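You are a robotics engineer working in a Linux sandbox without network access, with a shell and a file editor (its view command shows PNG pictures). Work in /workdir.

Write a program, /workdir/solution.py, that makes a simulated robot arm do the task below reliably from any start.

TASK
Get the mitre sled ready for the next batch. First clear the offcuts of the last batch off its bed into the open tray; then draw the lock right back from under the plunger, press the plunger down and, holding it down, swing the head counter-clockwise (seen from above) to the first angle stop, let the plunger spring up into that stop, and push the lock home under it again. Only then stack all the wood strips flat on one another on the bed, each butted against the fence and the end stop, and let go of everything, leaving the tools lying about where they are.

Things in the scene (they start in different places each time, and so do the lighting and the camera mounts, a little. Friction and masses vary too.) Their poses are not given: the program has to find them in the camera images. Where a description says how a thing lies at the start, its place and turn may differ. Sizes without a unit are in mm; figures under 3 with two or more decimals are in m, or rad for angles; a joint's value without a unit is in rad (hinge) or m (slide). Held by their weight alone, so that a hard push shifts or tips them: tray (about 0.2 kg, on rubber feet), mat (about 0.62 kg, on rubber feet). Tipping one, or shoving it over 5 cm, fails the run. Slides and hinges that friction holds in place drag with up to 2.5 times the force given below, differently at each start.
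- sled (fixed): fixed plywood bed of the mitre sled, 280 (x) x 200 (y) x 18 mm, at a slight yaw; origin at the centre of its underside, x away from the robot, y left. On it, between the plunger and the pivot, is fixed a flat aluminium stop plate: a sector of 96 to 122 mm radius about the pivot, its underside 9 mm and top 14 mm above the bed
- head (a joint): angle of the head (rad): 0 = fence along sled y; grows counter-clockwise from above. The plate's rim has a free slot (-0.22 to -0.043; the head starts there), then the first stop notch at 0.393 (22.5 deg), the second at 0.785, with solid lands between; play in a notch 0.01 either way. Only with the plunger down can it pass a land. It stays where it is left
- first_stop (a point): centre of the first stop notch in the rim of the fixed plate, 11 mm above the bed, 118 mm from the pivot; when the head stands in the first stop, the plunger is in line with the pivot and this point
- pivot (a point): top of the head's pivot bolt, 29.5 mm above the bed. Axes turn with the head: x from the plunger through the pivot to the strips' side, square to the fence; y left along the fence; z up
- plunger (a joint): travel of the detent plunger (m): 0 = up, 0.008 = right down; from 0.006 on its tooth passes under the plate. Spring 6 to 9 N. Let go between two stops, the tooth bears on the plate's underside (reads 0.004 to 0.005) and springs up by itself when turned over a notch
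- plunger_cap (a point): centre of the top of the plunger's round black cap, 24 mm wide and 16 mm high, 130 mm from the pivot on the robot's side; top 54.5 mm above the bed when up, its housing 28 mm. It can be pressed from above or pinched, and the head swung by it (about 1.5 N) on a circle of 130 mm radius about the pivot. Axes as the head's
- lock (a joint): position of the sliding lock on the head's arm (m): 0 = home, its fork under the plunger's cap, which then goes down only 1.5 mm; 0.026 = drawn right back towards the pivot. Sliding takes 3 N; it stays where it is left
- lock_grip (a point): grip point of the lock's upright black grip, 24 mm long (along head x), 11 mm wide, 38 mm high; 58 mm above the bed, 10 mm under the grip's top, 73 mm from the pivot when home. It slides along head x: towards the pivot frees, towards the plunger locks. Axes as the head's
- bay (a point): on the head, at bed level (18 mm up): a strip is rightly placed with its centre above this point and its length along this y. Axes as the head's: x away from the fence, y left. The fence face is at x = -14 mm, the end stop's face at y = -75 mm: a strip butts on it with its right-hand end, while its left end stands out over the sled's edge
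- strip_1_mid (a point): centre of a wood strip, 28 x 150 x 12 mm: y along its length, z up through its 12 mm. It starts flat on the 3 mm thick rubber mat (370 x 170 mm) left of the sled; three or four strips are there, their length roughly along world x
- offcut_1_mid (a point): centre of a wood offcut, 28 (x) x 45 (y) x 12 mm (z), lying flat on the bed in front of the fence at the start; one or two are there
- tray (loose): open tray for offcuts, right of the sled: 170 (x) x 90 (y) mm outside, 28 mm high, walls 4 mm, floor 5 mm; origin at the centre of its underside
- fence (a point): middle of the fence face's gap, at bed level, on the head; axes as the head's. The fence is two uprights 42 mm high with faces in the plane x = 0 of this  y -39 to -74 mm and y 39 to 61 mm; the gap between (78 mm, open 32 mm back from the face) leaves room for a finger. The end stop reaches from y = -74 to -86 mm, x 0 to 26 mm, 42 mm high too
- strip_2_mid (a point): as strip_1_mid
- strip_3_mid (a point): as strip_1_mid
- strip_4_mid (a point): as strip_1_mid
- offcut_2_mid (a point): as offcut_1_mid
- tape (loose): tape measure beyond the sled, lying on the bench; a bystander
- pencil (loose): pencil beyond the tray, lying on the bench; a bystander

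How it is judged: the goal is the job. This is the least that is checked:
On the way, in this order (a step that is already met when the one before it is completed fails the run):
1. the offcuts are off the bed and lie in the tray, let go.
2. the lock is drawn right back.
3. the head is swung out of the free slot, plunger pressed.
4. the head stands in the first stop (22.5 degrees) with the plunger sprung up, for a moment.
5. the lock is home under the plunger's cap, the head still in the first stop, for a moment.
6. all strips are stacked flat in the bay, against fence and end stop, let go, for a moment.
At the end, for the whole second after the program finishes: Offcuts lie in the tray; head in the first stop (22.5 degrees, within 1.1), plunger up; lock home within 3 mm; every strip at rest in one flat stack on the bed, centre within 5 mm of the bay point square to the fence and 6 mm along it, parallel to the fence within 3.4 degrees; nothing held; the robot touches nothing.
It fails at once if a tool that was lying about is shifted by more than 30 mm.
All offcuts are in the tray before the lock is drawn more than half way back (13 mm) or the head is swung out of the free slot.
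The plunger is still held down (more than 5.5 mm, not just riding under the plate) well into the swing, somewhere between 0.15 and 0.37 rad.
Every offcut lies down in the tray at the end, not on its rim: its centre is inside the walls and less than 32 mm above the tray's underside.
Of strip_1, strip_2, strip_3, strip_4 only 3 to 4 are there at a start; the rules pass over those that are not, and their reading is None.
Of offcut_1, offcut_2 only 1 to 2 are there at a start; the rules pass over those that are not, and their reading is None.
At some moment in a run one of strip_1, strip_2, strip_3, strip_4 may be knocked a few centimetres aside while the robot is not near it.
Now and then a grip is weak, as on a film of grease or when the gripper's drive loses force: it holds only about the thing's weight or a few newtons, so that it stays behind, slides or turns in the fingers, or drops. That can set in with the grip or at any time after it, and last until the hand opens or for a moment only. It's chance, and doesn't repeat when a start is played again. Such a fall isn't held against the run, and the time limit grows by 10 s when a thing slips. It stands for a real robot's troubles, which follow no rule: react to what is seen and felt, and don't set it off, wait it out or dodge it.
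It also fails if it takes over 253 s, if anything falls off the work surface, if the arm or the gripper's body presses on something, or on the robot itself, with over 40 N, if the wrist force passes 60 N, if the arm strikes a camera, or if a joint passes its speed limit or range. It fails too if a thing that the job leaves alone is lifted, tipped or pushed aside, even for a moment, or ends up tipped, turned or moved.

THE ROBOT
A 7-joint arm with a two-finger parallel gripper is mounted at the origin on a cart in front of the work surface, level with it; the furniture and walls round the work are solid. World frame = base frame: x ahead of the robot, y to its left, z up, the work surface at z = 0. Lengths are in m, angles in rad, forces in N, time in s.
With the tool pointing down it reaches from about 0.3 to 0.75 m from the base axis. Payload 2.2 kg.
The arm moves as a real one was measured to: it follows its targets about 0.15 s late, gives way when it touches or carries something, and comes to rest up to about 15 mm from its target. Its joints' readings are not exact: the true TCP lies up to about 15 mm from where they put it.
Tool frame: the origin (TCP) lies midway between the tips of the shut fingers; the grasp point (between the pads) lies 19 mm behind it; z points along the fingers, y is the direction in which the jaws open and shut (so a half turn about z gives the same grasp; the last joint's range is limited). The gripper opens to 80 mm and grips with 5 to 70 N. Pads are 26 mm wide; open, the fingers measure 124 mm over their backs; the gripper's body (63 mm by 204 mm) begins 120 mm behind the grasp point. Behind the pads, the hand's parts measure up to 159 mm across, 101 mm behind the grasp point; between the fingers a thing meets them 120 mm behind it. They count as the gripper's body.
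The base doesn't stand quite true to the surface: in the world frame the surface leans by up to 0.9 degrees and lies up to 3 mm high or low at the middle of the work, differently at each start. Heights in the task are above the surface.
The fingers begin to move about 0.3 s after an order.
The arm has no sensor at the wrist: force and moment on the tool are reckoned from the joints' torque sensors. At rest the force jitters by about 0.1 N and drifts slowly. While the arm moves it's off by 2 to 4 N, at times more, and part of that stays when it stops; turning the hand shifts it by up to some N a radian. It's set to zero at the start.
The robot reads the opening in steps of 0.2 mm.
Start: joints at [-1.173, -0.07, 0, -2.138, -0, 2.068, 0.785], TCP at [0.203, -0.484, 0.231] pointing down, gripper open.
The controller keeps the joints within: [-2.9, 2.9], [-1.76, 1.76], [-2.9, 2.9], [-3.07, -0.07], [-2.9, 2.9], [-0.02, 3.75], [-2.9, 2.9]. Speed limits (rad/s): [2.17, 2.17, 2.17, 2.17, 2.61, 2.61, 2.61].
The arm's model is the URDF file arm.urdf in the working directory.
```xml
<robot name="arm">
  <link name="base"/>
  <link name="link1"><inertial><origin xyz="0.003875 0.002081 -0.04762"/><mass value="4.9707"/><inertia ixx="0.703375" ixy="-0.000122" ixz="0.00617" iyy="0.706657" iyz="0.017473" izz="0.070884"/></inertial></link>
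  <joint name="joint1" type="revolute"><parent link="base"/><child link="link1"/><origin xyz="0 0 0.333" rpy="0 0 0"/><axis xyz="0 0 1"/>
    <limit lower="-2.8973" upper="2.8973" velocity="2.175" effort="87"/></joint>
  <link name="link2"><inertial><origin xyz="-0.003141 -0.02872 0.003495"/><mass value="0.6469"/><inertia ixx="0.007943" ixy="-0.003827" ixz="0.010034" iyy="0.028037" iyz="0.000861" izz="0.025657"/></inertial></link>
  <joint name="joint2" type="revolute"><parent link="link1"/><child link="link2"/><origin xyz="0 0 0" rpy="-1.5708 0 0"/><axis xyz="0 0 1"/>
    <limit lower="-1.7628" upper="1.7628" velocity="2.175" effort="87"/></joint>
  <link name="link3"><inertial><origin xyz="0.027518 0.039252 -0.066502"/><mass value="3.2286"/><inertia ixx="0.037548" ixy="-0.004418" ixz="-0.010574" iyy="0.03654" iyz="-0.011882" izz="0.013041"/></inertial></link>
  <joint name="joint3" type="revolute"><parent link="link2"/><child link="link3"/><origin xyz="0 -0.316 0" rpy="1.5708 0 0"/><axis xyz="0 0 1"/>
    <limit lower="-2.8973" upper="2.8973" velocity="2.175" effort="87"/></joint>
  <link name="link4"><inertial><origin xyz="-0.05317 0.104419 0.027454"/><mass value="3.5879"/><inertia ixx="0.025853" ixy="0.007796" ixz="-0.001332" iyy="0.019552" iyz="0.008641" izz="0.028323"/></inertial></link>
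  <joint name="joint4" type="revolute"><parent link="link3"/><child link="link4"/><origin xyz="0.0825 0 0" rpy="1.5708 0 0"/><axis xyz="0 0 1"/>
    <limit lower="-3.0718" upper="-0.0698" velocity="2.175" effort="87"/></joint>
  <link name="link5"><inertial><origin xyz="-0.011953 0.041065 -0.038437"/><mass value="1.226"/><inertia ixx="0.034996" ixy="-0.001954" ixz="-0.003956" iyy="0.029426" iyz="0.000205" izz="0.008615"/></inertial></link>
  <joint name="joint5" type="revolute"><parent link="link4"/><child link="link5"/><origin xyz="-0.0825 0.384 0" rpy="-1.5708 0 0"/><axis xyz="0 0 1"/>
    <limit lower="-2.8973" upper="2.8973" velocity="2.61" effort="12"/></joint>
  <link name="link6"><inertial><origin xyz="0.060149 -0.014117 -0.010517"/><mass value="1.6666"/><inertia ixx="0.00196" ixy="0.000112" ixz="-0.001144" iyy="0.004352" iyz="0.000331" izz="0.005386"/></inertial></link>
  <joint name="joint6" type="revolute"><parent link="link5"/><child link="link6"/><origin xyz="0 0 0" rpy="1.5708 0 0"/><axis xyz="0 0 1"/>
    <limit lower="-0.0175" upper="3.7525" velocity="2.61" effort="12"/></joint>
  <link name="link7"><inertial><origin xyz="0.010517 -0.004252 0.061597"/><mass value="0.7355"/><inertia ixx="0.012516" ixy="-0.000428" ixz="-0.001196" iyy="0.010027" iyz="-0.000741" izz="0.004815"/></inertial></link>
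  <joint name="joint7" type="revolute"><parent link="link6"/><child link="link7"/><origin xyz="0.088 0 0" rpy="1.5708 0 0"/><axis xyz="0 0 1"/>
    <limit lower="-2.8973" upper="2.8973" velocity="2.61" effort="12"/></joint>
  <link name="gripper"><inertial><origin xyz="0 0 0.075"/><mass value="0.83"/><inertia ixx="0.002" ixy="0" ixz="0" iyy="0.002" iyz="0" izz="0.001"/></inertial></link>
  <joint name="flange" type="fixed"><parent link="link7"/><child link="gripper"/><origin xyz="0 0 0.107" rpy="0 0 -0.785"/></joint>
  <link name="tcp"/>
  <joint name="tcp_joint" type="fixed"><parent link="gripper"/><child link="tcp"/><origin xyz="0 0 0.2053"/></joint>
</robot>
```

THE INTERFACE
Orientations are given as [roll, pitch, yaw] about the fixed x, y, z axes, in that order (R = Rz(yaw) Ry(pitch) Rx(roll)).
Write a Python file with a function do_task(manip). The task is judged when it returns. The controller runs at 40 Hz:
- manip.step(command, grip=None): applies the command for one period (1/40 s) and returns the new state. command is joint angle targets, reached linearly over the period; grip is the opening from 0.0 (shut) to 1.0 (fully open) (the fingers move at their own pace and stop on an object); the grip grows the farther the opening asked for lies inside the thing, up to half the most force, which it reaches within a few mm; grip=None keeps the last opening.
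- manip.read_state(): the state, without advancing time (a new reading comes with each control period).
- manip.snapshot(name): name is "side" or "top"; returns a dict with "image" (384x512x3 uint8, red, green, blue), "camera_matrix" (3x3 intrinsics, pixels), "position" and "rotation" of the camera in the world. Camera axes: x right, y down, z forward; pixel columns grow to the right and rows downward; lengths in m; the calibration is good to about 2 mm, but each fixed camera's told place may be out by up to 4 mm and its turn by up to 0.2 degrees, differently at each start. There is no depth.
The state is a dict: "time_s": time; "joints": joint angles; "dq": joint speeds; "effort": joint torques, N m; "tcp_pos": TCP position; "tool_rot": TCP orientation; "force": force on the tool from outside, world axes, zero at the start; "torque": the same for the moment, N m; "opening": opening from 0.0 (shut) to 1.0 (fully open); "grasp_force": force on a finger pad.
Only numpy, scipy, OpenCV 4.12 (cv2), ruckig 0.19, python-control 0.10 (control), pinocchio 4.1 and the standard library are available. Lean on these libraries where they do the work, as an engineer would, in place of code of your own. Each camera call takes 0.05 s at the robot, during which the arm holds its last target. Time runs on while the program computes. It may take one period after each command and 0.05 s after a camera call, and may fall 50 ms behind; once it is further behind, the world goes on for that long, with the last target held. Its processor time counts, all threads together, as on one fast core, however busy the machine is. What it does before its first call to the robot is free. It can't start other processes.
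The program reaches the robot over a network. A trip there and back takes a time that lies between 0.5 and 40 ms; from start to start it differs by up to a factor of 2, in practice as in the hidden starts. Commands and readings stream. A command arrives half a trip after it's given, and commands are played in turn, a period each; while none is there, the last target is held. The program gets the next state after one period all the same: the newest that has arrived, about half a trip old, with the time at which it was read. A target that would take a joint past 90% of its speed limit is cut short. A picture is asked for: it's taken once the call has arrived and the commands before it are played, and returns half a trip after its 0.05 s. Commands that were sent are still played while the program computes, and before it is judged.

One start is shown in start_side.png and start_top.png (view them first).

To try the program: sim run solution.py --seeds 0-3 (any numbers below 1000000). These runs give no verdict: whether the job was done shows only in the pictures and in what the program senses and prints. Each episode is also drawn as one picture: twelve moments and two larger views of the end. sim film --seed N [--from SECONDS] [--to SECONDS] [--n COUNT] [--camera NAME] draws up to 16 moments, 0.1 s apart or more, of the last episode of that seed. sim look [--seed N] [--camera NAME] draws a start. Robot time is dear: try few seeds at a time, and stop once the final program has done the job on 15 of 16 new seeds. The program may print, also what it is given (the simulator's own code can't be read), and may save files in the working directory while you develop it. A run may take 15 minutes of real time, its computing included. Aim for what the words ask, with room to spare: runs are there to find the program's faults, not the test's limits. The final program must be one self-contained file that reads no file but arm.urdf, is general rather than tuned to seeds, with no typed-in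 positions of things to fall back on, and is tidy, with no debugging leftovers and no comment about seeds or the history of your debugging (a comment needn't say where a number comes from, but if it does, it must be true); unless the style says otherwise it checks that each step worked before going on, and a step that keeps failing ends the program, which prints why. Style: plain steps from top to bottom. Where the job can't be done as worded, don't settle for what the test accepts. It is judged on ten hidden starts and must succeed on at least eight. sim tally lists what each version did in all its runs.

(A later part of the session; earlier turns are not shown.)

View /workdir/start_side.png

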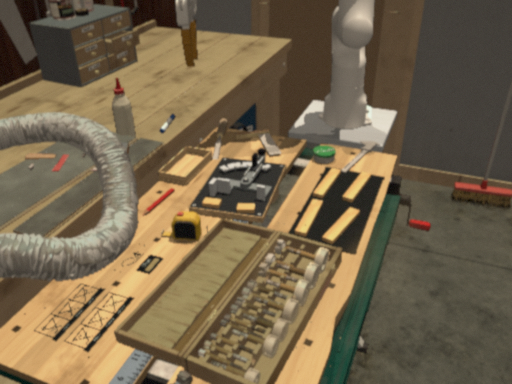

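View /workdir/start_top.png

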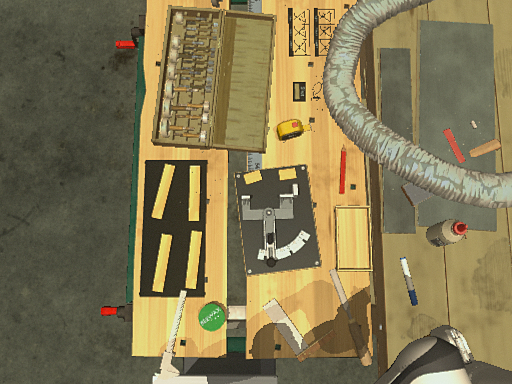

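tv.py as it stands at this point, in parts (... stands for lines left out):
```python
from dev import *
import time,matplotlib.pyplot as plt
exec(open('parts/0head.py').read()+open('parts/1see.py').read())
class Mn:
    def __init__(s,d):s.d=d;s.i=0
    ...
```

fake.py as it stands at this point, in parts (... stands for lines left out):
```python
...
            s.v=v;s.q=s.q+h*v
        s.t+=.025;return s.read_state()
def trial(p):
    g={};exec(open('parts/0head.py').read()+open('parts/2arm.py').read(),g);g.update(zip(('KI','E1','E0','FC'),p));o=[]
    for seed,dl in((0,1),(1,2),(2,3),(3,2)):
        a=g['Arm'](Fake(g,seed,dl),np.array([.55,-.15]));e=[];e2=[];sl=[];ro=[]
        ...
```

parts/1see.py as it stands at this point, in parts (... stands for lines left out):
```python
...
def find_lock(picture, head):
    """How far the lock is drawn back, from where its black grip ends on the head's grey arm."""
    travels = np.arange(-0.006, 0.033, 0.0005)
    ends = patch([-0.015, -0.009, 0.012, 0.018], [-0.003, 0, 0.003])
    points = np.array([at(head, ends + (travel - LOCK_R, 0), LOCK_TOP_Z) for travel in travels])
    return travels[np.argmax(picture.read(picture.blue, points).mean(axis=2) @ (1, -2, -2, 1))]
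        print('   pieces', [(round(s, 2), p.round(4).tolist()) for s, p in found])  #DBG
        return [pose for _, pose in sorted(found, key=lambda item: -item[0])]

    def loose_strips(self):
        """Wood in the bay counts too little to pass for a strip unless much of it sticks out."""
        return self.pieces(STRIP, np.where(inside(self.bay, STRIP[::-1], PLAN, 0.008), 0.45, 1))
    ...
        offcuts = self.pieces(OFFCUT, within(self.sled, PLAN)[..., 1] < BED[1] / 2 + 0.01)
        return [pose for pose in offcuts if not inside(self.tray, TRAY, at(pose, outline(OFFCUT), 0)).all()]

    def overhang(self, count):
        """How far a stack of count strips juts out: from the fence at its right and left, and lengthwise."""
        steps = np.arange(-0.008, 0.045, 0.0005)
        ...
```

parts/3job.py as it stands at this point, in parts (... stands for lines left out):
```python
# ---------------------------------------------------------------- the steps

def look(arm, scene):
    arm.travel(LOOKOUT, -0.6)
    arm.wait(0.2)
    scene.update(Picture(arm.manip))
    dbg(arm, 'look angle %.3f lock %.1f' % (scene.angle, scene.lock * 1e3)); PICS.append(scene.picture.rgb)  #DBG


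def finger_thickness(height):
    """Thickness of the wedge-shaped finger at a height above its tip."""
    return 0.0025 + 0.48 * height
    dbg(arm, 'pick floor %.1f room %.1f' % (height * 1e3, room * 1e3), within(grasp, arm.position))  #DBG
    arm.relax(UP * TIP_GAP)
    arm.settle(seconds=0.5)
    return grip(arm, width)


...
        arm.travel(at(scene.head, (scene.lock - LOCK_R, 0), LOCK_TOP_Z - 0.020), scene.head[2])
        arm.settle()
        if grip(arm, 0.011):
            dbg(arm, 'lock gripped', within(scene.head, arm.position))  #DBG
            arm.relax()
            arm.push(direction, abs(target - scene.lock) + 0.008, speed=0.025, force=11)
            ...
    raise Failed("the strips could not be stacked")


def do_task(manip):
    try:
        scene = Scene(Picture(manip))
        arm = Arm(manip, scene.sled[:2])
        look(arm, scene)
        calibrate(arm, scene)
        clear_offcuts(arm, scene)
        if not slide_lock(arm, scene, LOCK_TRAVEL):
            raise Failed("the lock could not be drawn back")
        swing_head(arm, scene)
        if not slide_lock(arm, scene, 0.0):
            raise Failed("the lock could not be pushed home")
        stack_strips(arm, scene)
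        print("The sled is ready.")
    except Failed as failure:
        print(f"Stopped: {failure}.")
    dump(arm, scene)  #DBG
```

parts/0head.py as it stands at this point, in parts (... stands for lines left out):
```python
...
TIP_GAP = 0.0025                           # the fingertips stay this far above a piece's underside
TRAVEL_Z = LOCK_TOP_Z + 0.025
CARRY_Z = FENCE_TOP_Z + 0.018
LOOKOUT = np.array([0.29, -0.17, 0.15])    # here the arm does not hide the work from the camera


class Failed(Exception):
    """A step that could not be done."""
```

```bash
cd /workdir; cat > ed.py <<'E'
def sub(f,a,b):
    s=open(f).read();assert a in s,a;open(f,'w').write(s.replace(a,b))
def cut(f,a,b,new):
    s=open(f).read();i=s.index(a);j=s.index(b,i) if b else len(s);open(f,'w').write(s[:i]+new+s[j:])
H,S,A,J='parts/0head.py','parts/1see.py','parts/2arm.py','parts/3job.py'
E
python3 - <<'E'
from ed import *
sub(S,'[-0.015, -0.009, 0.012, 0.018]','[-0.0155, -0.0095, 0.010, 0.016]')
cut(S,'    def loose_strips','    def overhang','''    def wood_area(self, pose, size):
        """Area of loose wood within a rectangle."""
        return self.picture.read(self.wood, at(pose, filling(size), self.floor(pose) + WOOD_H)).sum() * CELL ** 2

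    def loose_strips(self):
        """Wood in the bay counts too little to pass for a strip unless much of it sticks out."""
        weight = np.where(inside(self.bay, STRIP[::-1], PLAN, 0.008), 0.45, 1)
        return self.pieces(STRIP, weight * ~inside(self.tray, TRAY, PLAN, 0.005))

    def stray_offcuts(self):
        """The offcuts that do not lie within the tray's walls."""
        offcuts = self.pieces(OFFCUT, within(self.sled, PLAN)[..., 1] < BED[1] / 2 + 0.005)
        return [pose for pose in offcuts if not inside(self.tray, TRAY, at(pose, outline(OFFCUT), 0)).all()]

''')
sub(A,'self.trim + rate * DT,','self.trim * np.exp(-np.abs(speed) * DT / 0.03) + rate * DT,')
sub(A,'''        self.forces = deque([self.state["force"]], maxlen=4)
''','')
sub(A,'''        self.forces.append(self.state["force"])
''','')
cut(A,'    def force(self)','    def opening','')
cut(A,'    def holds',None,'''    def grip(self):
        """Shut the fingers; if there is nothing between them, open them again and return False."""
        width = self.width
        self.jaws(0.0)
        dbg(self, 'grip')  #DBG
        if self.holding:
            return True
        self.jaws(width)
        return False

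    def release(self):
        self.jaws(self.opening + 0.014)


''')
sub(A,'''    def step(self, free''','''    @property
    def holding(self):
        return self.opening > 0.005

    def step(self, free''')
cut(J,'def look','    scene.update','''def look(arm, scene):
    """Take a picture, the arm and so its shadow standing the same way every time."""
    arm.rise(TRAVEL_Z)
    arm.width = MAX_OPENING / 2
    offset = arm.calibration.offset(inverse(LOOKOUT, LOOKOUT_YAW, arm.q, 8))
    arm.move(LOOKOUT + offset, LOOKOUT_YAW)
    arm.wait(0.3)
''')
sub(H,'from the camera\n','from the camera\nLOOKOUT_YAW = -0.6\n')
sub(A,'''        if self.goal[2] < height - 0.002:
            self.move(np.r_[self.goal[:2], height])
''','''        self.rise(height)
''')
sub(A,'''    def travel(''','''    def rise(self, height):
        if self.goal[2] < height - 0.002:
            self.move(np.r_[self.goal[:2], height], speed=0.1)

    def travel(''')
cut(J,'    return grip(arm, width)','def do_task','''    return arm.grip()


def put_down(arm, scene, place):
    """Carry the held piece to a place and set it down; False if it was lost on the way."""
    arm.travel(at(place, (0, 0), CARRY_Z), place[2], CARRY_Z)
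    if not arm.holding:
        return False
    arm.settle(0.002)
    arm.move(at(place, (0, 0), scene.floor(place) + 0.025), speed=0.1)
    arm.push(-UP, 0.035, speed=0.025)
    dbg(arm, 'put down', arm.position)  #DBG
    arm.relax()
    held = arm.holding
    arm.release()
    return held


def clear_offcuts(arm, scene):
    halves = [np.r_[at(scene.tray, (x, 0), 0)[:2], scene.tray[2] + np.pi / 2] for x in (-0.033, 0.033)]
    offcuts = scene.stray_offcuts()
    if not offcuts:
        raise Failed("no offcut is to be seen")
    missing = len(offcuts)
    for _ in range(missing + TRIES):
        pose, obstacles = offcuts[0], scene.obstacles(offcuts[1:], OFFCUT)
        grasps = [(grasp, width, room_for_fingers(grasp, width, scene.floor(pose), obstacles))
                  for grasp, width in ((pose + (0, 0, np.pi / 2), OFFCUT[0]), (pose, OFFCUT[1]))]
        grasp, width, room = max(grasps, key=lambda option: option[2])
        place = min(halves, key=lambda half: scene.wood_area(half, (0.06, 0.06)))
        area = scene.wood_area(scene.tray, TRAY)
        delivered = pick(arm, scene, grasp, width, room) and put_down(arm, scene, place)
        if not delivered:
            print("An offcut got away; looking for it.")
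        look(arm, scene)
        if delivered or scene.wood_area(scene.tray, TRAY) > area + 0.2 * np.prod(OFFCUT):
            missing -= 1
        offcuts = scene.stray_offcuts()
        if not offcuts:
            break
    if offcuts or missing > 0:
        raise Failed("an offcut could not be put into the tray")


def slide_lock(arm, scene, target):
    """Pinch the lock's grip and slide it until it is felt and seen to be at that end of its travel."""
    for _ in range(TRIES):
        direction = heading(scene.head[2]) * (1 if target else -1)
        arm.width = 0.035
        arm.travel(at(scene.head, (scene.lock - LOCK_R, 0), LOCK_TOP_Z - 0.020), scene.head[2])
        arm.settle()
        stopped = False
        if arm.grip():
            dbg(arm, 'lock gripped', within(scene.head, arm.position))  #DBG
            arm.relax()
            stopped = arm.push(direction, abs(target - scene.lock) + 0.008, speed=0.025, force=11)
            dbg(arm, 'lock pushed', within(scene.head, arm.position))  #DBG
            arm.relax()
            arm.release()
        look(arm, scene)
        if stopped and abs(scene.lock - target) < 0.004:
            return
        print("The lock is not at the end of its travel; trying again.")
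    raise Failed("the lock could not be " + ("drawn back" if target else "pushed home"))


def press_plunger(arm):
    """Press the cap with the fingertips and go on pressing; False if it does not go right down."""
    stopped = arm.push(-UP, 0.022, force=10)
    dbg(arm, 'pressed', CAP_Z - arm.position[2])  #DBG
    if not stopped or CAP_Z - arm.position[2] < 0.0045:
        arm.relax()
        return False
    arm.thrust = -16 * UP
    arm.move(arm.position, free=False)
    return True


def bearing(arm, scene):
    """The head angle that would put the plunger right under the tool."""
    x, y = within(head_pose(scene.sled, 0), arm.position)
    return np.arctan2(-y, -x)


def swing(arm, scene, target):
    """Take the tool round the pivot, the last bit slowly, until it has truly reached a bearing."""
    first = bearing(arm, scene)
    spot = within(head_pose(scene.sled, first), arm.position)
    z, yaw, sense = arm.goal[2], arm.yaw, np.sign(target - first)

    def pose_at(angle):
        return at(head_pose(scene.sled, angle), spot, z), yaw + angle - first

    angle = first
    if abs(target - first) > 0.06:
        angle = target - 0.02 * sense
        arm.follow(lambda u: pose_at(first + u * (angle - first)), 0.4 + 4 * abs(angle - first), free=False)
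    while sense * (target - bearing(arm, scene)) > 0.002 and sense * (angle - target) < 0.12:
        angle += sense * 0.04 * DT
        arm.goal, arm.yaw = pose_at(angle)
        arm.step(free=False)
    arm.move(arm.position, free=False)
    dbg(arm, 'swung', target, bearing(arm, scene), angle)  #DBG


def let_plunger_up(arm):
    """Lift slowly off the cap. True if it follows all the way: under a land it stops half way."""
    bottom, risen = arm.position[2], 0.0
    arm.thrust = -6 * UP
    while arm.state["grasp_force"] > 0.4 and arm.goal[2] < bottom + 0.025:
        risen = arm.position[2] - bottom
        arm.goal = arm.goal + UP * 0.012 * DT
        arm.step(free=False)
    dbg(arm, 'risen', risen)  #DBG
    arm.relax()
    return risen > 0.0065


def set_head(arm, scene):
    """Swing the head to the first stop by its pressed plunger, trying to either side if that stays down."""
    for _ in range(TRIES):
        arm.width = 0.004
        arm.travel(at(scene.head, (-CAP_R, 0), CAP_Z + 0.008), scene.head[2])
        arm.settle()
        target, sprung = None, False
        for shift in (0, 0.013, -0.013, 0.026, -0.026):
            if not press_plunger(arm):
                break
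            if target is None:
                target = bearing(arm, scene) + FIRST_STOP - scene.angle
            swing(arm, scene, target + shift)
            sprung = let_plunger_up(arm)
            dbg(arm, 'after', bearing(arm, scene))  #DBG
            if sprung:
                break
        look(arm, scene)
        if sprung and abs(scene.angle - FIRST_STOP) < 0.04:
            return
        print("The plunger is not in the first stop; trying again.")
    raise Failed("the head could not be set to the first stop")


def pick_loose_strip(arm, scene, strips):
    """Pick a strip that lies on the sled if there is one, or else the one with the most room round it."""
    options = []
    for index, pose in enumerate(strips):
        obstacles = scene.obstacles(strips[:index] + strips[index + 1:], STRIP)
        on_sled = inside(scene.sled, BED, at(pose, outline(STRIP), 0)).any()
        options.append((on_sled, room_for_fingers(pose, STRIP[1], scene.floor(pose), obstacles), pose))
    _, room, pose = max(options, key=lambda option: option[:2])
    return pick(arm, scene, pose, STRIP[1], room)


def pick_top_strip(arm, scene, count):
    """Grip the top one of count strips in the bay."""
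    right, left, end = scene.overhang(count)
    grasp = at(scene.bay, ((right + left) / 2, np.clip(end, -0.02, 0.02)), BED_Z + (count - 1) * WOOD_H + TIP_GAP)
    arm.width = STRIP[1] + 0.022
    arm.travel(grasp, scene.bay[2] - np.pi / 2 + (right - left) / 0.080)
    arm.settle()
    return arm.grip()


def butt_strip(arm, scene, count):
    """Lay the held strip on at most count others, against the end stop and the fence.

    Returns how many strips high the stack now is by feel, or 0 if the strip was not laid.
    """
    bay = scene.bay
    out, left = heading(bay[2]), heading(bay[2] + np.pi / 2)
    arm.rise(CARRY_Z)
    if not arm.holding:
        return 0
    arm.travel(at(bay, (0.008, 0.010), CARRY_Z), bay[2] - np.pi / 2, CARRY_Z)
    arm.settle(0.0015)
    if not arm.holding:
        return 0
    arm.push(-UP, CARRY_Z - BED_Z + 0.004, speed=0.03)
    level = (arm.position[2] - BED_Z - TIP_GAP) / WOOD_H
    dbg(arm, 'landed %.2f' % level, within(bay, arm.position))  #DBG
    arm.relax(0.002 * UP)
    if level > count + 0.42 or not arm.holding:
        return 0
    arm.push(-left, 0.028)
    dbg(arm, 'end stop', within(bay, arm.position))  #DBG
    arm.move(arm.goal + 0.004 * left, free=False)
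    arm.push(-out, 0.015)
    dbg(arm, 'fence', within(bay, arm.position))  #DBG
    # The arm keeps leaning towards the fence, so that the outer finger squares the strip as the hand opens.
    arm.move(arm.goal - 0.003 * UP + 0.001 * out, free=False)
    arm.release()
    dbg(arm, 'released', within(bay, arm.position))  #DBG
    arm.move(arm.goal - out * within(bay, arm.goal)[0], free=False)
    return round(level) + 1


def stack_strips(arm, scene, homes):
    """Stack as many strips as there were at the start. homes are the places on the mat where they lay."""
    felt, relaid = 0, False
    for _ in range(len(homes) + 2 * TRIES):
        strips = scene.loose_strips()
        count = max(0, len(homes) - len(strips))
        astray = any(inside(scene.bay, STRIP[::-1], at(pose, outline(STRIP), 0), 0.01).any() for pose in strips)
        untidy = count > 0 and not astray and np.any(np.abs(scene.overhang(count)) > (0.003, 0.003, 0.0045))
        dbg(arm, 'count %d felt %d overhang' % (count, felt), scene.overhang(count))  #DBG
        if not strips and not untidy and felt >= len(homes):
            return
        if untidy or not strips:
            print("The stack is not right yet; taking its top strip again.")
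            held = pick_top_strip(arm, scene, count)
            count -= 1
        else:
            held = pick_loose_strip(arm, scene, strips)
        # If laying the top strip again did not help, a lower one is out of place: the top one makes way.
        make_way = untidy and relaid and count > 0
        relaid = untidy and held and not make_way
        felt = butt_strip(arm, scene, count) if held and not make_way else 0
        if not felt and held and arm.holding:
            print("Putting the strip back on the mat.")
            put_down(arm, scene, min(homes, key=lambda home: scene.wood_area(home, (0.17, 0.06))))
        elif not felt:
            print("A strip got away; looking for it.")
        look(arm, scene)
    raise Failed("the strips could not all be stacked neatly")


''')
cut(J,'def do_task',None,'''def do_task(manip):
    try:
        scene = Scene(Picture(manip))
        arm = Arm(manip, scene.sled[:2])
        look(arm, scene)
        strips = scene.loose_strips()
        if len(strips) < 3:
            raise Failed("fewer than three strips are to be seen")
        calibrate(arm, scene)
        clear_offcuts(arm, scene)
        slide_lock(arm, scene, LOCK_TRAVEL)
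        set_head(arm, scene)
        slide_lock(arm, scene, 0.0)
        stack_strips(arm, scene, strips)
        print("The sled is ready.")
    except Failed as failure:
        print(f"Stopped: {failure}.")
    dump(arm, scene)  #DBG
''')
E
sh build.sh; python3 tv.py | grep -v score
cat > zoom.py <<'E'
from dev import *
from debug import *
import sys
o=[]
for n in sys.argv[1:]:
    d=pickle.load(open(f'data/r{n}.pkl','rb'));im=d['pics'][-1].astype(np.float32)
    uv=proj(d['top'],at(d['bay'],patch(np.arange(.04,-.05,-.0004),np.arange(.1,-.1,-.0004)),.06)).astype(np.float32)
    a=cv2.remap(im,uv,None,cv2.INTER_CUBIC)
    for x in(62,437):
        for y in(65,135):cv2.circle(a,(x,y),1,(0,0,255),-1)
    u=proj(d['side'],at(d['bay'],(-.03,0),.05));b=cv2.resize(cv2.getRectSubPix(d['side']['image'],(110,75),tuple(u)),None,fx=3,fy=3,interpolation=cv2.INTER_CUBIC)
    o.append(np.hstack([a,b]))
if len(o)%2:o.append(o[0]*0)
save('a.png',np.vstack([np.hstack(o[i:i+2]) for i in range(0,len(o),2)]))
E
sim run debug.py --seeds 1-4 > o1.txt; cut -c1-200 o1.txt | grep -v -e score -e released -e 'lock gripped'; python3 zoom.py 387196 $(grep -o 'r[0-9]*.pkl' o1.txt | tr -dc '0-9\n')
```

View /workdir/a.png

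```text
0 [ 0.5457 -0.1562  0.0803] -0.192 -0.0005 [ 0.534  0.116 -0.002] [ 0.518 -0.358 -0.025] 1.2735490798950195
1 [ 0.5547 -0.1431  0.0098] -0.189 0.0005 [ 0.527  0.12  -0.003] [ 0.504 -0.352 -0.025] 0.8436176776885986
2 [ 0.5369 -0.1594 -0.1652] -0.111 0.0005 [0.534 0.116 0.003] [ 0.508 -0.358  0.   ] 1.2986633777618408
3 [ 0.5325 -0.1703  0.134 ] -0.099 -0.001 [0.529 0.111 0.003] [ 0.508 -0.36   0.   ] 1.2071166038513184
4 [ 0.5521 -0.1485 -0.1701] -0.084 -0.0005 [ 0.526  0.115 -0.006] [ 0.5   -0.356  0.   ] 1.1071414947509766
5 [ 0.5479 -0.1637  0.0259] -0.132 0.0 [ 0.529  0.115 -0.002] [ 0.506 -0.356  0.   ] 1.0088293552398682
6 [ 0.5589 -0.1575 -0.0344] -0.084 0.001 [0.531 0.114 0.   ] [ 0.506 -0.358 -0.025] 0.9654502868652344
7 [ 0.5431 -0.1637 -0.1696] -0.147 -0.001 [0.532 0.116 0.003] [ 0.514 -0.354 -0.025] 1.0987145900726318
seed 1: ran (145.27 s, 1.01 s of it while the program computed)
  peaks (forces smoothed over 0.04 s; joint_speed as a share of its limit): {'wrist_N': 21.13, 'joint_speed': 0.74}
  printed:
      2.4 look angle -0.189 lock 0.5 | open 39.9 gf 0.0
       pieces [(0.99, [0.4323, 0.063, -0.0756]), (0.99, [0.4324, 0.1595, 0.2289]), (0.98, [0.5525, 0.1101, -0.0951])]
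       calib [-0. -0. -1.] miss 3.9 [-2.1  0.4 -3.9]
       calib [ 0.01 -1.   -0.  ] miss -9.0 [-2.2  9.1 -3.2]
       calib [1.   0.01 0.  ] miss -7.5 [-8.  10.2 -3.1]
       pieces [(0.97, [0.6717, -0.1835, 1.2826]), (0.98, [0.6711, -0.095, 1.5534])]
      23.2 pick floor 0.1 room 20.0 [ 2.3 -0.9] | open 64.9 gf 2.2
      24.6 grip | open 42.1 gf 35.0
      28.3 put down [ 471.4 -351.1   10.6] | open 42.1 gf 35.0
      31.9 look angle -0.189 lock 0.5 | open 39.9 gf 0.0
       pieces [(0.95, [0.4725, -0.3559, -0.0467]), (0.97, [0.6718, -0.1835, 1.2827])]
      36.8 pick floor 0.2 room 20.0 [2.5 0. ] | open 64.9 gf 2.2
      38.2 grip | open 42.1 gf 35.0
      41.7 put down [ 537.3 -352.8    9.8] | open 42.1 gf 35.0
      45.4 look angle -0.189 lock 0.5 | open 39.9 gf 0.0
       pieces [(0.93, [0.4722, -0.3559, -0.0477]), (0.86, [0.5383, -0.3573, -0.0607])]
      48.5 grip | open 8.9 gf 35.0
      50.6 lock pushed [-45.7  -0.6] | open 8.9 gf 35.0
      53.7 look angle -0.192 lock 25.0 | open 39.9 gf 0.0
      57.4 pressed 7.2 | open 4.1 gf 9.4
      61.6 swung 389.0 390.0 410.0 | open 4.1 gf 8.4
      61.8 risen 4.4 | open 4.1 gf 0.3
      62.1 after 394.0 | open 4.1 gf 0.0
      63.3 pressed 7.2 | open 4.1 gf 8.7
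      64.6 swung 402.0 404.2 422.8 | open 4.1 gf 8.3
      64.8 risen 4.5 | open 4.1 gf 0.0
      65.1 after 407.2 | open 4.1 gf 0.0
      66.3 pressed 7.2 | open 4.1 gf 8.7
      67.9 swung 376.0 374.1 359.4 | open 4.1 gf 6.2
      68.1 risen 4.0 | open 4.1 gf 0.3
      68.4 after 377.6 | open 4.1 gf 0.0
      69.6 pressed 7.2 | open 4.1 gf 8.7
      71.6 swung 415.0 416.9 436.1 | open 4.1 gf 8.3
      71.8 risen 4.5 | open 4.1 gf 0.1
      72.1 after 420.4 | open 4.1 gf 0.0
      73.3 pressed 7.3 | open 4.1 gf 8.6
      75.6 swung 363.0 360.9 345.6 | open 4.1 gf 6.3
      75.8 risen 4.0 | open 4.1 gf 0.4
      76.1 after 364.3 | open 4.1 gf 0.0
      77.9 look angle 0.369 lock 25.0 | open 39.9 gf 0.0
    The plunger is not in the first stop; trying again.
      82.3 pressed 7.2 | open 4.1 gf 8.6
      84.1 swung 375.6 376.2 402.6 | open 4.1 gf 7.8
      84.3 risen 4.0 | open 4.1 gf 0.2
      84.6 after 374.6 | open 4.1 gf 0.0
      85.8 pressed 7.2 | open 4.1 gf 8.7
      87.5 swung 388.6 389.5 416.6 | open 4.1 gf 7.9
      87.7 risen 4.0 | open 4.1 gf 0.4
      88.0 after 389.5 | open 4.1 gf 0.0
      89.2 pressed 7.3 | open 4.1 gf 8.7
      90.4 swung 362.6 361.9 354.1 | open 4.1 gf 6.1
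      90.7 risen 4.4 | open 4.1 gf 0.0
      90.9 after 358.0 | open 4.1 gf 0.1
      92.1 pressed 7.3 | open 4.1 gf 8.6
      94.5 swung 401.6 402.7 429.4 | open 4.1 gf 7.9
      94.7 risen 4.0 | open 4.1 gf 0.3
      95.0 after 402.5 | open 4.1 gf 0.0
      96.2 pressed 7.4 | open 4.1 gf 8.6
      98.2 swung 349.6 348.1 338.8 | open 4.1 gf 6.4
      98.4 risen 4.5 | open 4.1 gf 0.0
      98.7 after 344.4 | open 4.1 gf 0.1
      100.5 look angle 0.390 lock 25.5 | open 39.9 gf 0.0
    The plunger is not in the first stop; trying again.
      104.9 pressed 7.2 | open 4.1 gf 8.6
      105.6 swung 378.6 375.7 381.6 | open 4.1 gf 6.0
      105.8 risen 4.3 | open 4.1 gf 0.0
      106.1 after 374.0 | open 4.1 gf 0.0
      107.3 pressed 7.2 | open 4.1 gf 8.7
      108.9 swung 391.6 391.4 416.7 | open 4.1 gf 7.9
      109.2 risen 4.0 | open 4.1 gf 0.4
      109.4 after 391.4 | open 4.1 gf 0.0
      110.6 pressed 7.3 | open 4.1 gf 8.7
      111.9 swung 365.6 365.1 354.1 | open 4.1 gf 6.2
      112.2 risen 4.6 | open 4.1 gf 0.0
      112.4 after 359.3 | open 4.1 gf 0.0
      113.6 pressed 7.3 | open 4.1 gf 8.6
      116.0 swung 404.6 405.7 430.4 | open 4.1 gf 7.9
      116.2 risen 4.0 | open 4.1 gf 0.3
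      116.5 after 405.3 | open 4.1 gf 0.0
      117.7 pressed 7.4 | open 4.1 gf 8.6
      119.7 swung 352.6 351.1 340.4 | open 4.1 gf 6.2
      119.9 risen 4.6 | open 4.1 gf 0.0
      120.2 after 347.8 | open 4.1 gf 0.1
      122.0 look angle 0.393 lock 25.5 | open 39.9 gf 0.0
    The plunger is not in the first stop; trying again.
      126.5 pressed 7.2 | open 4.1 gf 8.6
      127.0 swung 376.8 376.4 376.8 | open 4.1 gf 6.2
      127.2 risen 4.3 | open 4.1 gf 0.0
      127.5 after 373.0 | open 4.1 gf 0.0
      128.7 pressed 7.2 | open 4.1 gf 8.7
      130.3 swung 389.8 389.1 415.0 | open 4.1 gf 7.9
      130.5 risen 4.0 | open 4.1 gf 0.3
      130.8 after 388.9 | open 4.1 gf 0.0
      132.0 pressed 7.3 | open 4.1 gf 8.7
      133.3 swung 363.8 362.9 353.3 | open 4.1 gf 6.3
      133.5 risen 4.6 | open 4.1 gf 0.0
      133.8 after 358.3 | open 4.1 gf 0.1
      135.0 pressed 7.3 | open 4.1 gf 8.6
      137.3 swung 402.8 403.9 428.9 | open 4.1 gf 7.9
      137.5 risen 4.0 | open 4.1 gf 0.3
      137.8 after 403.5 | open 4.1 gf 0.0
      139.0 pressed 7.4 | open 4.1 gf 8.6
      141.0 swung 350.8 348.9 338.6 | open 4.1 gf 6.3
      141.2 risen 4.6 | open 4.1 gf 0.0
      141.5 after 345.7 | open 4.1 gf 0.1
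      143.3 look angle 0.393 lock 25.5 | open 39.9 gf 0.0
    The plunger is not in the first stop; trying again.
    Stopped: the head could not be set to the first stop.
       data/r406050.pkl
seed 2: ran (184.06 s, 2.25 s of it while the program computed)
  peaks (forces smoothed over 0.04 s; joint_speed as a share of its limit): {'wrist_N': 21.36, 'joint_speed': 0.7}
  printed:
      2.4 look angle -0.111 lock 0.5 | open 39.9 gf 0.0
       pieces [(0.98, [0.4606, 0.1679, -0.0464]), (0.99, [0.4989, 0.1039, 0.0896]), (0.99, [0.6219, 0.0625, 0.0493])]
       calib [-0. -0. -1.] miss 2.9 [-1.5  0.4 -2.8]
       calib [-0.16 -0.99 -0.  ] miss -4.7 [-1.   4.7 -2.4]
       calib [ 0.99 -0.16  0.  ] miss -4.6 [-4.6  6.  -2.2]
       pieces [(0.99, [0.6472, -0.2082, 1.2995])]
      22.9 pick floor 0.0 room 20.0 [ 2.5 -0.3] | open 64.9 gf 2.1
      24.4 grip | open 42.1 gf 35.0
      28.1 put down [ 475.7 -358.     5.7] | open 42.2 gf 35.0
      31.7 look angle -0.111 lock 0.5 | open 39.9 gf 0.0
       pieces [(0.9, [0.4785, -0.3653, -0.0608])]
      34.8 grip | open 8.7 gf 35.0
      36.9 lock pushed [-46.6  -1. ] | open 8.7 gf 35.0
      39.9 look angle -0.132 lock 24.5 | open 39.9 gf 0.0
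      43.6 pressed 9.5 | open 4.1 gf 9.5
      47.4 swung 390.1 391.0 402.1 | open 4.1 gf 7.6
      47.6 risen 4.2 | open 4.1 gf 0.3
      47.9 after 393.8 | open 4.1 gf 0.0
      49.1 pressed 10.0 | open 4.1 gf 8.5
      50.1 swung 403.1 404.6 413.1 | open 4.1 gf 7.8
      50.3 risen 4.5 | open 4.1 gf 0.0
      50.6 after 404.3 | open 4.1 gf 0.0
      51.8 pressed 10.0 | open 4.1 gf 8.5
      53.2 swung 377.1 375.7 364.5 | open 4.1 gf 6.4
      53.5 risen 4.7 | open 4.1 gf 0.0
      53.8 after 376.4 | open 4.1 gf 0.1
      55.0 pressed 10.0 | open 4.1 gf 8.6
      56.7 swung 416.1 416.9 425.5 | open 4.1 gf 7.9
      57.0 risen 4.5 | open 4.1 gf 0.0
      57.2 after 416.5 | open 4.1 gf 0.0
      58.4 pressed 10.1 | open 4.1 gf 8.5
      60.5 swung 364.1 363.2 351.9 | open 4.1 gf 6.4
      60.8 risen 4.7 | open 4.1 gf 0.0
      61.0 after 362.2 | open 4.1 gf 0.1
      62.8 look angle 0.387 lock 24.0 | open 39.9 gf 0.0
    The plunger is not in the first stop; trying again.
      67.3 pressed 10.0 | open 4.1 gf 8.5
      68.4 swung 380.2 382.3 398.2 | open 4.1 gf 6.8
      69.2 risen 9.0 | open 4.1 gf 0.0
      69.4 after 375.4 | open 4.1 gf 0.0
      71.2 look angle 0.396 lock 23.5 | open 39.9 gf 0.0
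      74.9 grip | open 8.9 gf 35.0
      77.2 lock pushed [-76.3  -0.7] | open 8.9 gf 35.0
      80.1 look angle 0.396 lock -2.0 | open 39.9 gf 0.0
       pieces [(0.91, [0.4598, 0.17, -0.0023]), (0.99, [0.4704, 0.1398, -0.012]), (0.99, [0.6218, 0.0625, 0.0485])]
      80.1 count 0 felt 0 overhang [34.5 -8.  17.5] | open 39.9 gf 0.0
      84.2 pick floor 2.5 room 20.0 [ 1.  -0.1] | open 48.1 gf 3.4
      85.6 grip | open 25.4 gf 34.8
      89.8 landed -0.08 [8.6 9.6] | open 25.4 gf 34.9
      91.1 end stop [ 7.6 -2.9] | open 25.4 gf 34.9
      92.2 fence [-2.1 -2.5] | open 25.4 gf 35.0
      96.1 look angle 0.396 lock -2.5 | open 39.9 gf 0.0
       pieces [(0.91, [0.4704, 0.1398, -0.0117]), (0.99, [0.4597, 0.17, -0.0026])]
      96.1 count 1 felt 1 overhang [0.5 1.  1.5] | open 39.9 gf 0.0
      99.5 pick floor 14.2 room -6.3 [0.5 0.8] | open 33.9 gf 3.7
      101.0 grip | open 0.4 gf 0.0
    A strip got away; looking for it.
      104.7 look angle 0.396 lock -2.5 | open 39.9 gf 0.0
       pieces [(0.91, [0.4704, 0.1398, -0.0115]), (0.99, [0.4598, 0.17, -0.002])]
      104.7 count 1 felt 0 overhang [0.5 1.  1.5] | open 39.9 gf 0.0
      108.1 pick floor 14.2 room -6.3 [0.5 0.7] | open 33.9 gf 3.7
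      109.6 grip | open 0.4 gf 0.0
    A strip got away; looking for it.
      113.3 look angle 0.396 lock -2.5 | open 39.9 gf 0.0
       pieces [(0.91, [0.4704, 0.1398, -0.0114]), (0.99, [0.4598, 0.17, -0.0037])]
      113.3 count 1 felt 0 overhang [0.5 1.  1.5] | open 39.9 gf 0.0
      116.7 pick floor 14.2 room -6.3 [0.5 0.8] | open 33.9 gf 3.7
      118.2 grip | open 0.4 gf 0.0
    A strip got away; looking for it.
      121.8 look angle 0.396 lock -2.5 | open 39.9 gf 0.0
       pieces [(0.91, [0.4704, 0.1398, -0.0116]), (0.99, [0.4598, 0.1699, -0.0019])]
      121.8 count 1 felt 0 overhang [0.5 1.  1.5] | open 39.9 gf 0.0
      125.3 pick floor 14.2 room -6.3 [0.5 0.8] | open 33.9 gf 3.7
      126.9 grip | open 0.4 gf 0.0
    A strip got away; looking for it.
      130.5 look angle 0.396 lock -2.5 | open 39.9 gf 0.0
       pieces [(0.91, [0.4704, 0.1398, -0.011]), (0.99, [0.4598, 0.17, -0.0023])]
      130.5 count 1 felt 0 overhang [0.5 1.  1.5] | open 39.9 gf 0.0
      133.9 pick floor 14.2 room -6.3 [0.5 0.8] | open 33.9 gf 3.7
      135.5 grip | open 0.4 gf 0.0
    A strip got away; looking for it.
      139.1 look angle 0.396 lock -2.5 | open 39.9 gf 0.0
       pieces [(0.91, [0.4597, 0.1699, -0.0012]), (0.99, [0.4704, 0.1398, -0.0108])]
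      139.1 count 1 felt 0 overhang [0.5 1.  1.5] | open 39.9 gf 0.0
      142.6 pick floor 14.2 room -6.3 [0.5 0.8] | open 33.9 gf 3.7
      144.1 grip | open 0.4 gf 0.0
    A strip got away; looking for it.
      147.7 look angle 0.396 lock -2.5 | open 39.9 gf 0.0
       pieces [(0.91, [0.4704, 0.1398, -0.0106]), (0.99, [0.4598, 0.17, -0.0023])]
      147.7 count 1 felt 0 overhang [0.5 1.  1.5] | open 39.9 gf 0.0
      151.1 pick floor 14.2 room -6.2 [0.5 0.8] | open 33.9 gf 3.7
      152.7 grip | open 0.4 gf 0.0
    A strip got away; looking for it.
      156.3 look angle 0.396 lock -2.5 | open 39.9 gf 0.0
       pieces [(0.91, [0.4704, 0.1398, -0.0115]), (0.99, [0.4597, 0.17, -0.0026])]
      156.3 count 1 felt 0 overhang [0.5 1.  1.5] | open 39.9 gf 0.0
      159.7 pick floor 14.2 room -6.3 [0.5 0.8] | open 33.9 gf 3.7
      161.2 grip | open 0.4 gf 0.0
    A strip got away; looking for it.
      164.9 look angle 0.396 lock -2.5 | open 39.9 gf 0.0
       pieces [(0.91, [0.4598, 0.1699, -0.0019]), (0.99, [0.4704, 0.1398, -0.0108])]
      164.9 count 1 felt 0 overhang [0.5 1.  1.5] | open 39.9 gf 0.0
      168.2 pick floor 14.2 room -6.3 [0.5 0.8] | open 33.9 gf 3.7
      169.8 grip | open 0.4 gf 0.0
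    A strip got away; looking for it.
      173.4 look angle 0.396 lock -2.5 | open 39.9 gf 0.0
       pieces [(0.91, [0.4704, 0.1398, -0.0108]), (0.99, [0.4598, 0.17, -0.0035])]
      173.4 count 1 felt 0 overhang [0.5 1.  1.5] | open 39.9 gf 0.0
      176.8 pick floor 14.2 room -6.3 [0.5 0.8] | open 33.9 gf 3.7
      178.3 grip | open 0.4 gf 0.0
    A strip got away; looking for it.
      181.9 look angle 0.396 lock -2.5 | open 39.9 gf 0.0
    Stopped: the strips could not all be stacked neatly.
       data/r369939.pkl
seed 3: ran (130.36 s, 1.21 s of it while the program computed)
  peaks (forces smoothed over 0.04 s; joint_speed as a share of its limit): {'wrist_N': 20.79, 'joint_speed': 0.7}
  printed:
      2.4 look angle -0.099 lock -1.0 | open 39.9 gf 0.0
       pieces [(0.99, [0.447, 0.077, 0.0433]), (0.97, [0.5893, 0.1607, -0.0965]), (0.99, [0.6265, 0.0831, 0.0391])]
       calib [-0. -0. -1.] miss 0.9 [-0.5  0.1 -0.9]
       calib [ 0.13 -0.99 -0.  ] miss -2.1 [-0.7  2.1 -0.7]
       calib [0.99 0.13 0.  ] miss -8.1 [-8.4  2.2 -0.7]
       pieces [(0.99, [0.6543, -0.1798, -1.4858])]
      22.8 pick floor 2.0 room 20.0 [-1.4  1.2] | open 64.9 gf 2.1
      23.9 grip | open 42.1 gf 35.0
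      27.7 put down [ 475.7 -360.     6.6] | open 42.2 gf 35.0
      31.3 look angle -0.099 lock -1.0 | open 39.9 gf 0.0
       pieces [(0.59, [0.483, -0.354, -0.0696])]
      35.0 grip | open 8.7 gf 35.0
      37.2 lock pushed [-46.8  -0.9] | open 8.7 gf 34.9
      40.1 look angle -0.114 lock 24.5 | open 39.9 gf 0.0
      44.1 pressed 12.3 | open 4.1 gf 9.3
      47.9 swung 386.3 387.8 404.3 | open 4.1 gf 8.5
      48.2 risen 4.4 | open 4.1 gf 0.4
      48.4 after 392.2 | open 4.1 gf 0.0
      49.6 pressed 12.1 | open 4.1 gf 8.3
      50.8 swung 399.3 400.9 415.6 | open 4.1 gf 8.1
      51.0 risen 4.4 | open 4.1 gf 0.0
      51.3 after 403.7 | open 4.1 gf 0.0
      52.5 pressed 12.1 | open 4.1 gf 8.2
      53.8 swung 373.3 371.5 368.7 | open 4.1 gf 6.5
      54.1 risen 4.6 | open 4.1 gf 0.0
      54.3 after 371.3 | open 4.1 gf 0.1
      55.5 pressed 12.1 | open 4.1 gf 8.2
      57.5 swung 412.3 413.6 429.6 | open 4.1 gf 8.1
      57.7 risen 4.3 | open 4.1 gf 0.2
      58.0 after 417.8 | open 4.1 gf 0.0
      59.2 pressed 12.1 | open 4.1 gf 8.2
      61.2 swung 360.3 357.4 355.4 | open 4.1 gf 6.5
      61.5 risen 4.5 | open 4.1 gf 0.1
      61.7 after 358.0 | open 4.1 gf 0.1
      63.7 look angle 0.384 lock 25.5 | open 39.9 gf 0.0
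    The plunger is not in the first stop; trying again.
      67.9 pressed 12.1 | open 4.1 gf 8.0
      69.2 swung 382.2 384.1 406.2 | open 4.1 gf 8.2
      69.5 risen 4.9 | open 4.1 gf 0.2
      69.7 after 389.1 | open 4.1 gf 0.0
      70.9 pressed 12.1 | open 4.1 gf 8.3
      72.3 swung 395.2 396.1 416.7 | open 4.1 gf 8.3
      72.5 risen 4.4 | open 4.1 gf 0.1
      72.8 after 399.9 | open 4.1 gf 0.0
      74.0 pressed 12.1 | open 4.1 gf 8.3
      75.2 swung 369.2 367.7 367.3 | open 4.1 gf 6.8
      75.5 risen 4.7 | open 4.1 gf 0.0
      75.7 after 367.0 | open 4.1 gf 0.0
      76.9 pressed 12.1 | open 4.1 gf 8.3
      79.0 swung 408.2 410.2 430.7 | open 4.1 gf 8.4
      79.3 risen 4.4 | open 4.1 gf 0.1
      79.5 after 414.0 | open 4.1 gf 0.0
      80.7 pressed 12.1 | open 4.1 gf 8.3
      82.6 swung 356.2 352.3 355.4 | open 4.1 gf 6.8
      82.9 risen 4.6 | open 4.1 gf 0.1
      83.2 after 354.2 | open 4.1 gf 0.0
      85.2 look angle 0.378 lock 25.5 | open 39.9 gf 0.0
    The plunger is not in the first stop; trying again.
      89.3 pressed 12.1 | open 4.1 gf 8.0
      90.7 swung 382.0 383.2 404.0 | open 4.1 gf 8.2
      91.0 risen 4.9 | open 4.1 gf 0.1
      91.3 after 385.9 | open 4.1 gf 0.0
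      92.5 pressed 12.1 | open 4.1 gf 8.3
      93.8 swung 395.0 396.6 416.4 | open 4.1 gf 8.3
      94.1 risen 4.4 | open 4.1 gf 0.1
      94.3 after 400.2 | open 4.1 gf 0.0
      95.5 pressed 12.1 | open 4.1 gf 8.3
      96.8 swung 369.0 367.3 366.6 | open 4.1 gf 6.7
      97.1 risen 4.6 | open 4.1 gf 0.0
      97.3 after 366.8 | open 4.1 gf 0.0
      98.5 pressed 12.1 | open 4.1 gf 8.3
      100.6 swung 408.0 409.3 429.4 | open 4.1 gf 8.3
      100.8 risen 4.4 | open 4.1 gf 0.1
      101.1 after 413.2 | open 4.1 gf 0.0
      102.3 pressed 12.1 | open 4.1 gf 8.3
      104.2 swung 356.0 350.8 353.8 | open 4.1 gf 6.7
      104.5 risen 4.5 | open 4.1 gf 0.1
      104.7 after 353.0 | open 4.1 gf 0.0
      106.7 look angle 0.375 lock 25.5 | open 39.9 gf 0.0
    The plunger is not in the first stop; trying again.
      110.9 pressed 12.1 | open 4.1 gf 8.1
      112.4 swung 382.0 383.0 403.0 | open 4.1 gf 8.2
      112.6 risen 4.3 | open 4.1 gf 0.4
      112.9 after 386.9 | open 4.1 gf 0.0
      114.1 pressed 12.2 | open 4.1 gf 8.4
      115.3 swung 395.0 396.4 415.8 | open 4.1 gf 8.3
      115.6 risen 4.4 | open 4.1 gf 0.2
      115.8 after 399.9 | open 4.1 gf 0.0
      117.0 pressed 12.1 | open 4.1 gf 8.3
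      118.3 swung 369.0 367.7 366.3 | open 4.1 gf 6.7
      118.6 risen 4.7 | open 4.1 gf 0.0
      118.8 after 366.9 | open 4.1 gf 0.0
      120.0 pressed 12.1 | open 4.1 gf 8.3
      122.1 swung 408.0 410.0 429.6 | open 4.1 gf 8.3
      122.4 risen 4.4 | open 4.1 gf 0.1
      122.6 after 413.5 | open 4.1 gf 0.0
      123.8 pressed 12.1 | open 4.1 gf 8.3
      125.7 swung 356.0 351.9 354.0 | open 4.1 gf 6.7
      126.0 risen 4.5 | open 4.1 gf 0.1
      126.3 after 353.6 | open 4.1 gf 0.0
      128.3 look angle 0.375 lock 25.5 | open 39.9 gf 0.0
    The plunger is not in the first stop; trying again.
    Stopped: the head could not be set to the first stop.
       data/r368494.pkl
seed 4: ran (141.52 s, 1.16 s of it while the program computed)
  peaks (forces smoothed over 0.04 s; joint_speed as a share of its limit): {'wrist_N': 21.09, 'joint_speed': 0.72}
  printed:
      2.5 look angle -0.084 lock -0.5 | open 39.9 gf 0.0
       pieces [(0.99, [0.4269, 0.1395, -0.1043]), (0.99, [0.4445, 0.0648, 0.0154]), (0.99, [0.6226, 0.0665, -0.0516]), (0.98, [0.6212, 0.1725, -0.0574])]
       calib [-0. -0. -1.] miss 7.1 [-3.7  0.8 -7. ]
       calib [-0.17 -0.99 -0.  ] miss -3.7 [-3.5  3.9 -6. ]
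       calib [ 0.99 -0.17  0.  ] miss -7.4 [-9.9  6.8 -5.5]
       pieces [(0.98, [0.662, -0.1956, 1.1164]), (0.96, [0.6796, -0.1157, 1.5366])]
      22.9 pick floor 0.4 room 20.0 [2.9 0.1] | open 64.9 gf 2.0
      24.3 grip | open 42.1 gf 34.9
      27.9 put down [ 467.7 -356.    10.8] | open 42.1 gf 35.0
      31.5 look angle -0.084 lock -0.5 | open 39.9 gf 0.0
       pieces [(0.98, [0.4685, -0.3635, -0.0733]), (0.97, [0.6796, -0.1158, 1.5404])]
      36.5 pick floor 0.1 room 20.0 [ 2.3 -0.6] | open 64.9 gf 2.2
      37.7 grip | open 42.1 gf 35.0
      41.3 put down [ 533.5 -355.6   10.2] | open 42.1 gf 35.0
      45.0 look angle -0.084 lock -0.5 | open 39.9 gf 0.0
       pieces [(0.97, [0.4685, -0.3635, -0.0935]), (0.95, [0.5338, -0.3614, -0.0018])]
      48.1 grip | open 8.9 gf 35.0
      50.3 lock pushed [-46.2  -0. ] | open 8.9 gf 35.0
      53.4 look angle -0.087 lock 25.0 | open 39.9 gf 0.0
      57.0 pressed 7.4 | open 4.1 gf 9.3
      60.6 swung 390.7 391.4 403.7 | open 4.1 gf 8.1
      60.9 risen 4.6 | open 4.1 gf 0.0
      61.1 after 391.3 | open 4.1 gf 0.0
      62.3 pressed 7.2 | open 4.1 gf 8.7
      63.5 swung 403.7 404.5 417.0 | open 4.1 gf 8.0
      63.8 risen 4.6 | open 4.1 gf 0.0
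      64.0 after 405.0 | open 4.1 gf 0.0
      65.2 pressed 7.2 | open 4.1 gf 8.6
      66.7 swung 377.7 376.0 364.2 | open 4.1 gf 6.6
      66.9 risen 4.0 | open 4.1 gf 0.3
      67.2 after 378.6 | open 4.1 gf 0.0
      68.4 pressed 7.2 | open 4.1 gf 8.6
      70.2 swung 416.7 418.1 430.5 | open 4.1 gf 8.0
      70.5 risen 4.6 | open 4.1 gf 0.0
      70.7 after 418.1 | open 4.1 gf 0.0
      71.9 pressed 7.2 | open 4.1 gf 8.6
      74.0 swung 364.7 363.3 351.4 | open 4.1 gf 6.5
      74.3 risen 4.0 | open 4.1 gf 0.4
      74.5 after 366.1 | open 4.1 gf 0.0
      76.3 look angle 0.375 lock 25.0 | open 39.9 gf 0.0
    The plunger is not in the first stop; trying again.
      80.2 pressed 7.1 | open 4.1 gf 8.5
      81.6 swung 384.3 384.4 400.3 | open 4.1 gf 6.8
      81.8 risen 4.2 | open 4.1 gf 0.3
      82.1 after 387.2 | open 4.1 gf 0.0
      83.3 pressed 7.2 | open 4.1 gf 8.7
      84.5 swung 397.3 398.7 412.7 | open 4.1 gf 7.9
      84.7 risen 4.7 | open 4.1 gf 0.0
      85.0 after 395.5 | open 4.1 gf 0.0
      86.2 pressed 7.2 | open 4.1 gf 8.7
      87.6 swung 371.3 370.9 358.5 | open 4.1 gf 6.4
      87.8 risen 4.2 | open 4.1 gf 0.0
      88.1 after 371.9 | open 4.1 gf 0.0
      89.3 pressed 7.2 | open 4.1 gf 8.6
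      91.2 swung 410.3 411.2 425.1 | open 4.1 gf 7.9
      91.4 risen 4.7 | open 4.1 gf 0.0
      91.7 after 408.4 | open 4.1 gf 0.0
      92.9 pressed 7.3 | open 4.1 gf 8.6
      94.9 swung 358.3 357.0 345.2 | open 4.1 gf 6.2
      95.1 risen 4.0 | open 4.1 gf 0.2
      95.4 after 359.1 | open 4.1 gf 0.0
      97.2 look angle 0.384 lock 25.5 | open 39.9 gf 0.0
    The plunger is not in the first stop; trying again.
      101.5 pressed 7.1 | open 4.1 gf 8.5
      102.7 swung 381.3 382.3 400.3 | open 4.1 gf 7.0
      103.0 risen 4.5 | open 4.1 gf 0.0
      103.2 after 383.0 | open 4.1 gf 0.0
      104.4 pressed 7.2 | open 4.1 gf 8.7
      105.7 swung 394.3 396.5 411.8 | open 4.1 gf 7.5
      106.0 risen 3.8 | open 4.1 gf 0.3
      106.2 after 395.0 | open 4.1 gf 0.0
      107.4 pressed 7.2 | open 4.1 gf 8.6
      108.8 swung 368.3 368.6 357.2 | open 4.1 gf 6.2
      109.0 risen 4.4 | open 4.1 gf 0.0
      109.3 after 366.8 | open 4.1 gf 0.0
      110.5 pressed 7.2 | open 4.1 gf 8.5
      112.5 swung 407.3 409.0 423.9 | open 4.1 gf 7.5
      112.7 risen 3.9 | open 4.1 gf 0.4
      112.9 after 407.8 | open 4.1 gf 0.0
      114.1 pressed 7.3 | open 4.1 gf 8.5
      116.2 swung 355.3 353.4 342.2 | open 4.1 gf 6.1
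      116.4 risen 4.3 | open 4.1 gf 0.0
      116.7 after 353.6 | open 4.1 gf 0.0
      118.5 look angle 0.387 lock 24.5 | open 39.9 gf 0.0
    The plunger is not in the first stop; trying again.
      122.8 pressed 7.1 | open 4.1 gf 8.5
      123.9 swung 381.5 382.4 400.5 | open 4.1 gf 7.1
      124.2 risen 4.5 | open 4.1 gf 0.0
      124.4 after 383.0 | open 4.1 gf 0.0
      125.6 pressed 7.2 | open 4.1 gf 8.7
      126.9 swung 394.5 396.9 411.8 | open 4.1 gf 7.6
      127.1 risen 3.9 | open 4.1 gf 0.3
      127.4 after 395.7 | open 4.1 gf 0.0
      128.6 pressed 7.2 | open 4.1 gf 8.6
      130.0 swung 368.5 369.2 356.9 | open 4.1 gf 6.2
      130.2 risen 4.4 | open 4.1 gf 0.0
      130.5 after 367.6 | open 4.1 gf 0.0
      131.7 pressed 7.2 | open 4.1 gf 8.5
      133.6 swung 407.5 409.1 423.7 | open 4.1 gf 7.6
      133.9 risen 4.8 | open 4.1 gf 0.0
      134.1 after 403.6 | open 4.1 gf 0.2
      135.3 pressed 7.3 | open 4.1 gf 8.5
      137.3 swung 355.5 352.6 341.6 | open 4.1 gf 6.1
      137.6 risen 4.2 | open 4.1 gf 0.1
      137.8 after 353.3 | open 4.1 gf 0.0
      139.7 look angle 0.387 lock 24.5 | open 39.9 gf 0.0
    The plunger is not in the first stop; trying again.
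    Stopped: the head could not be set to the first stop.
       data/r402888.pkl
seed 1 drawn, picture: /workdir/pics/film_16_1.png
seed 2 drawn, picture: /workdir/pics/film_16_2.png
seed 3 drawn, picture: /workdir/pics/film_16_3.png
seed 4 drawn, picture: /workdir/pics/film_16_4.png
4 run
```

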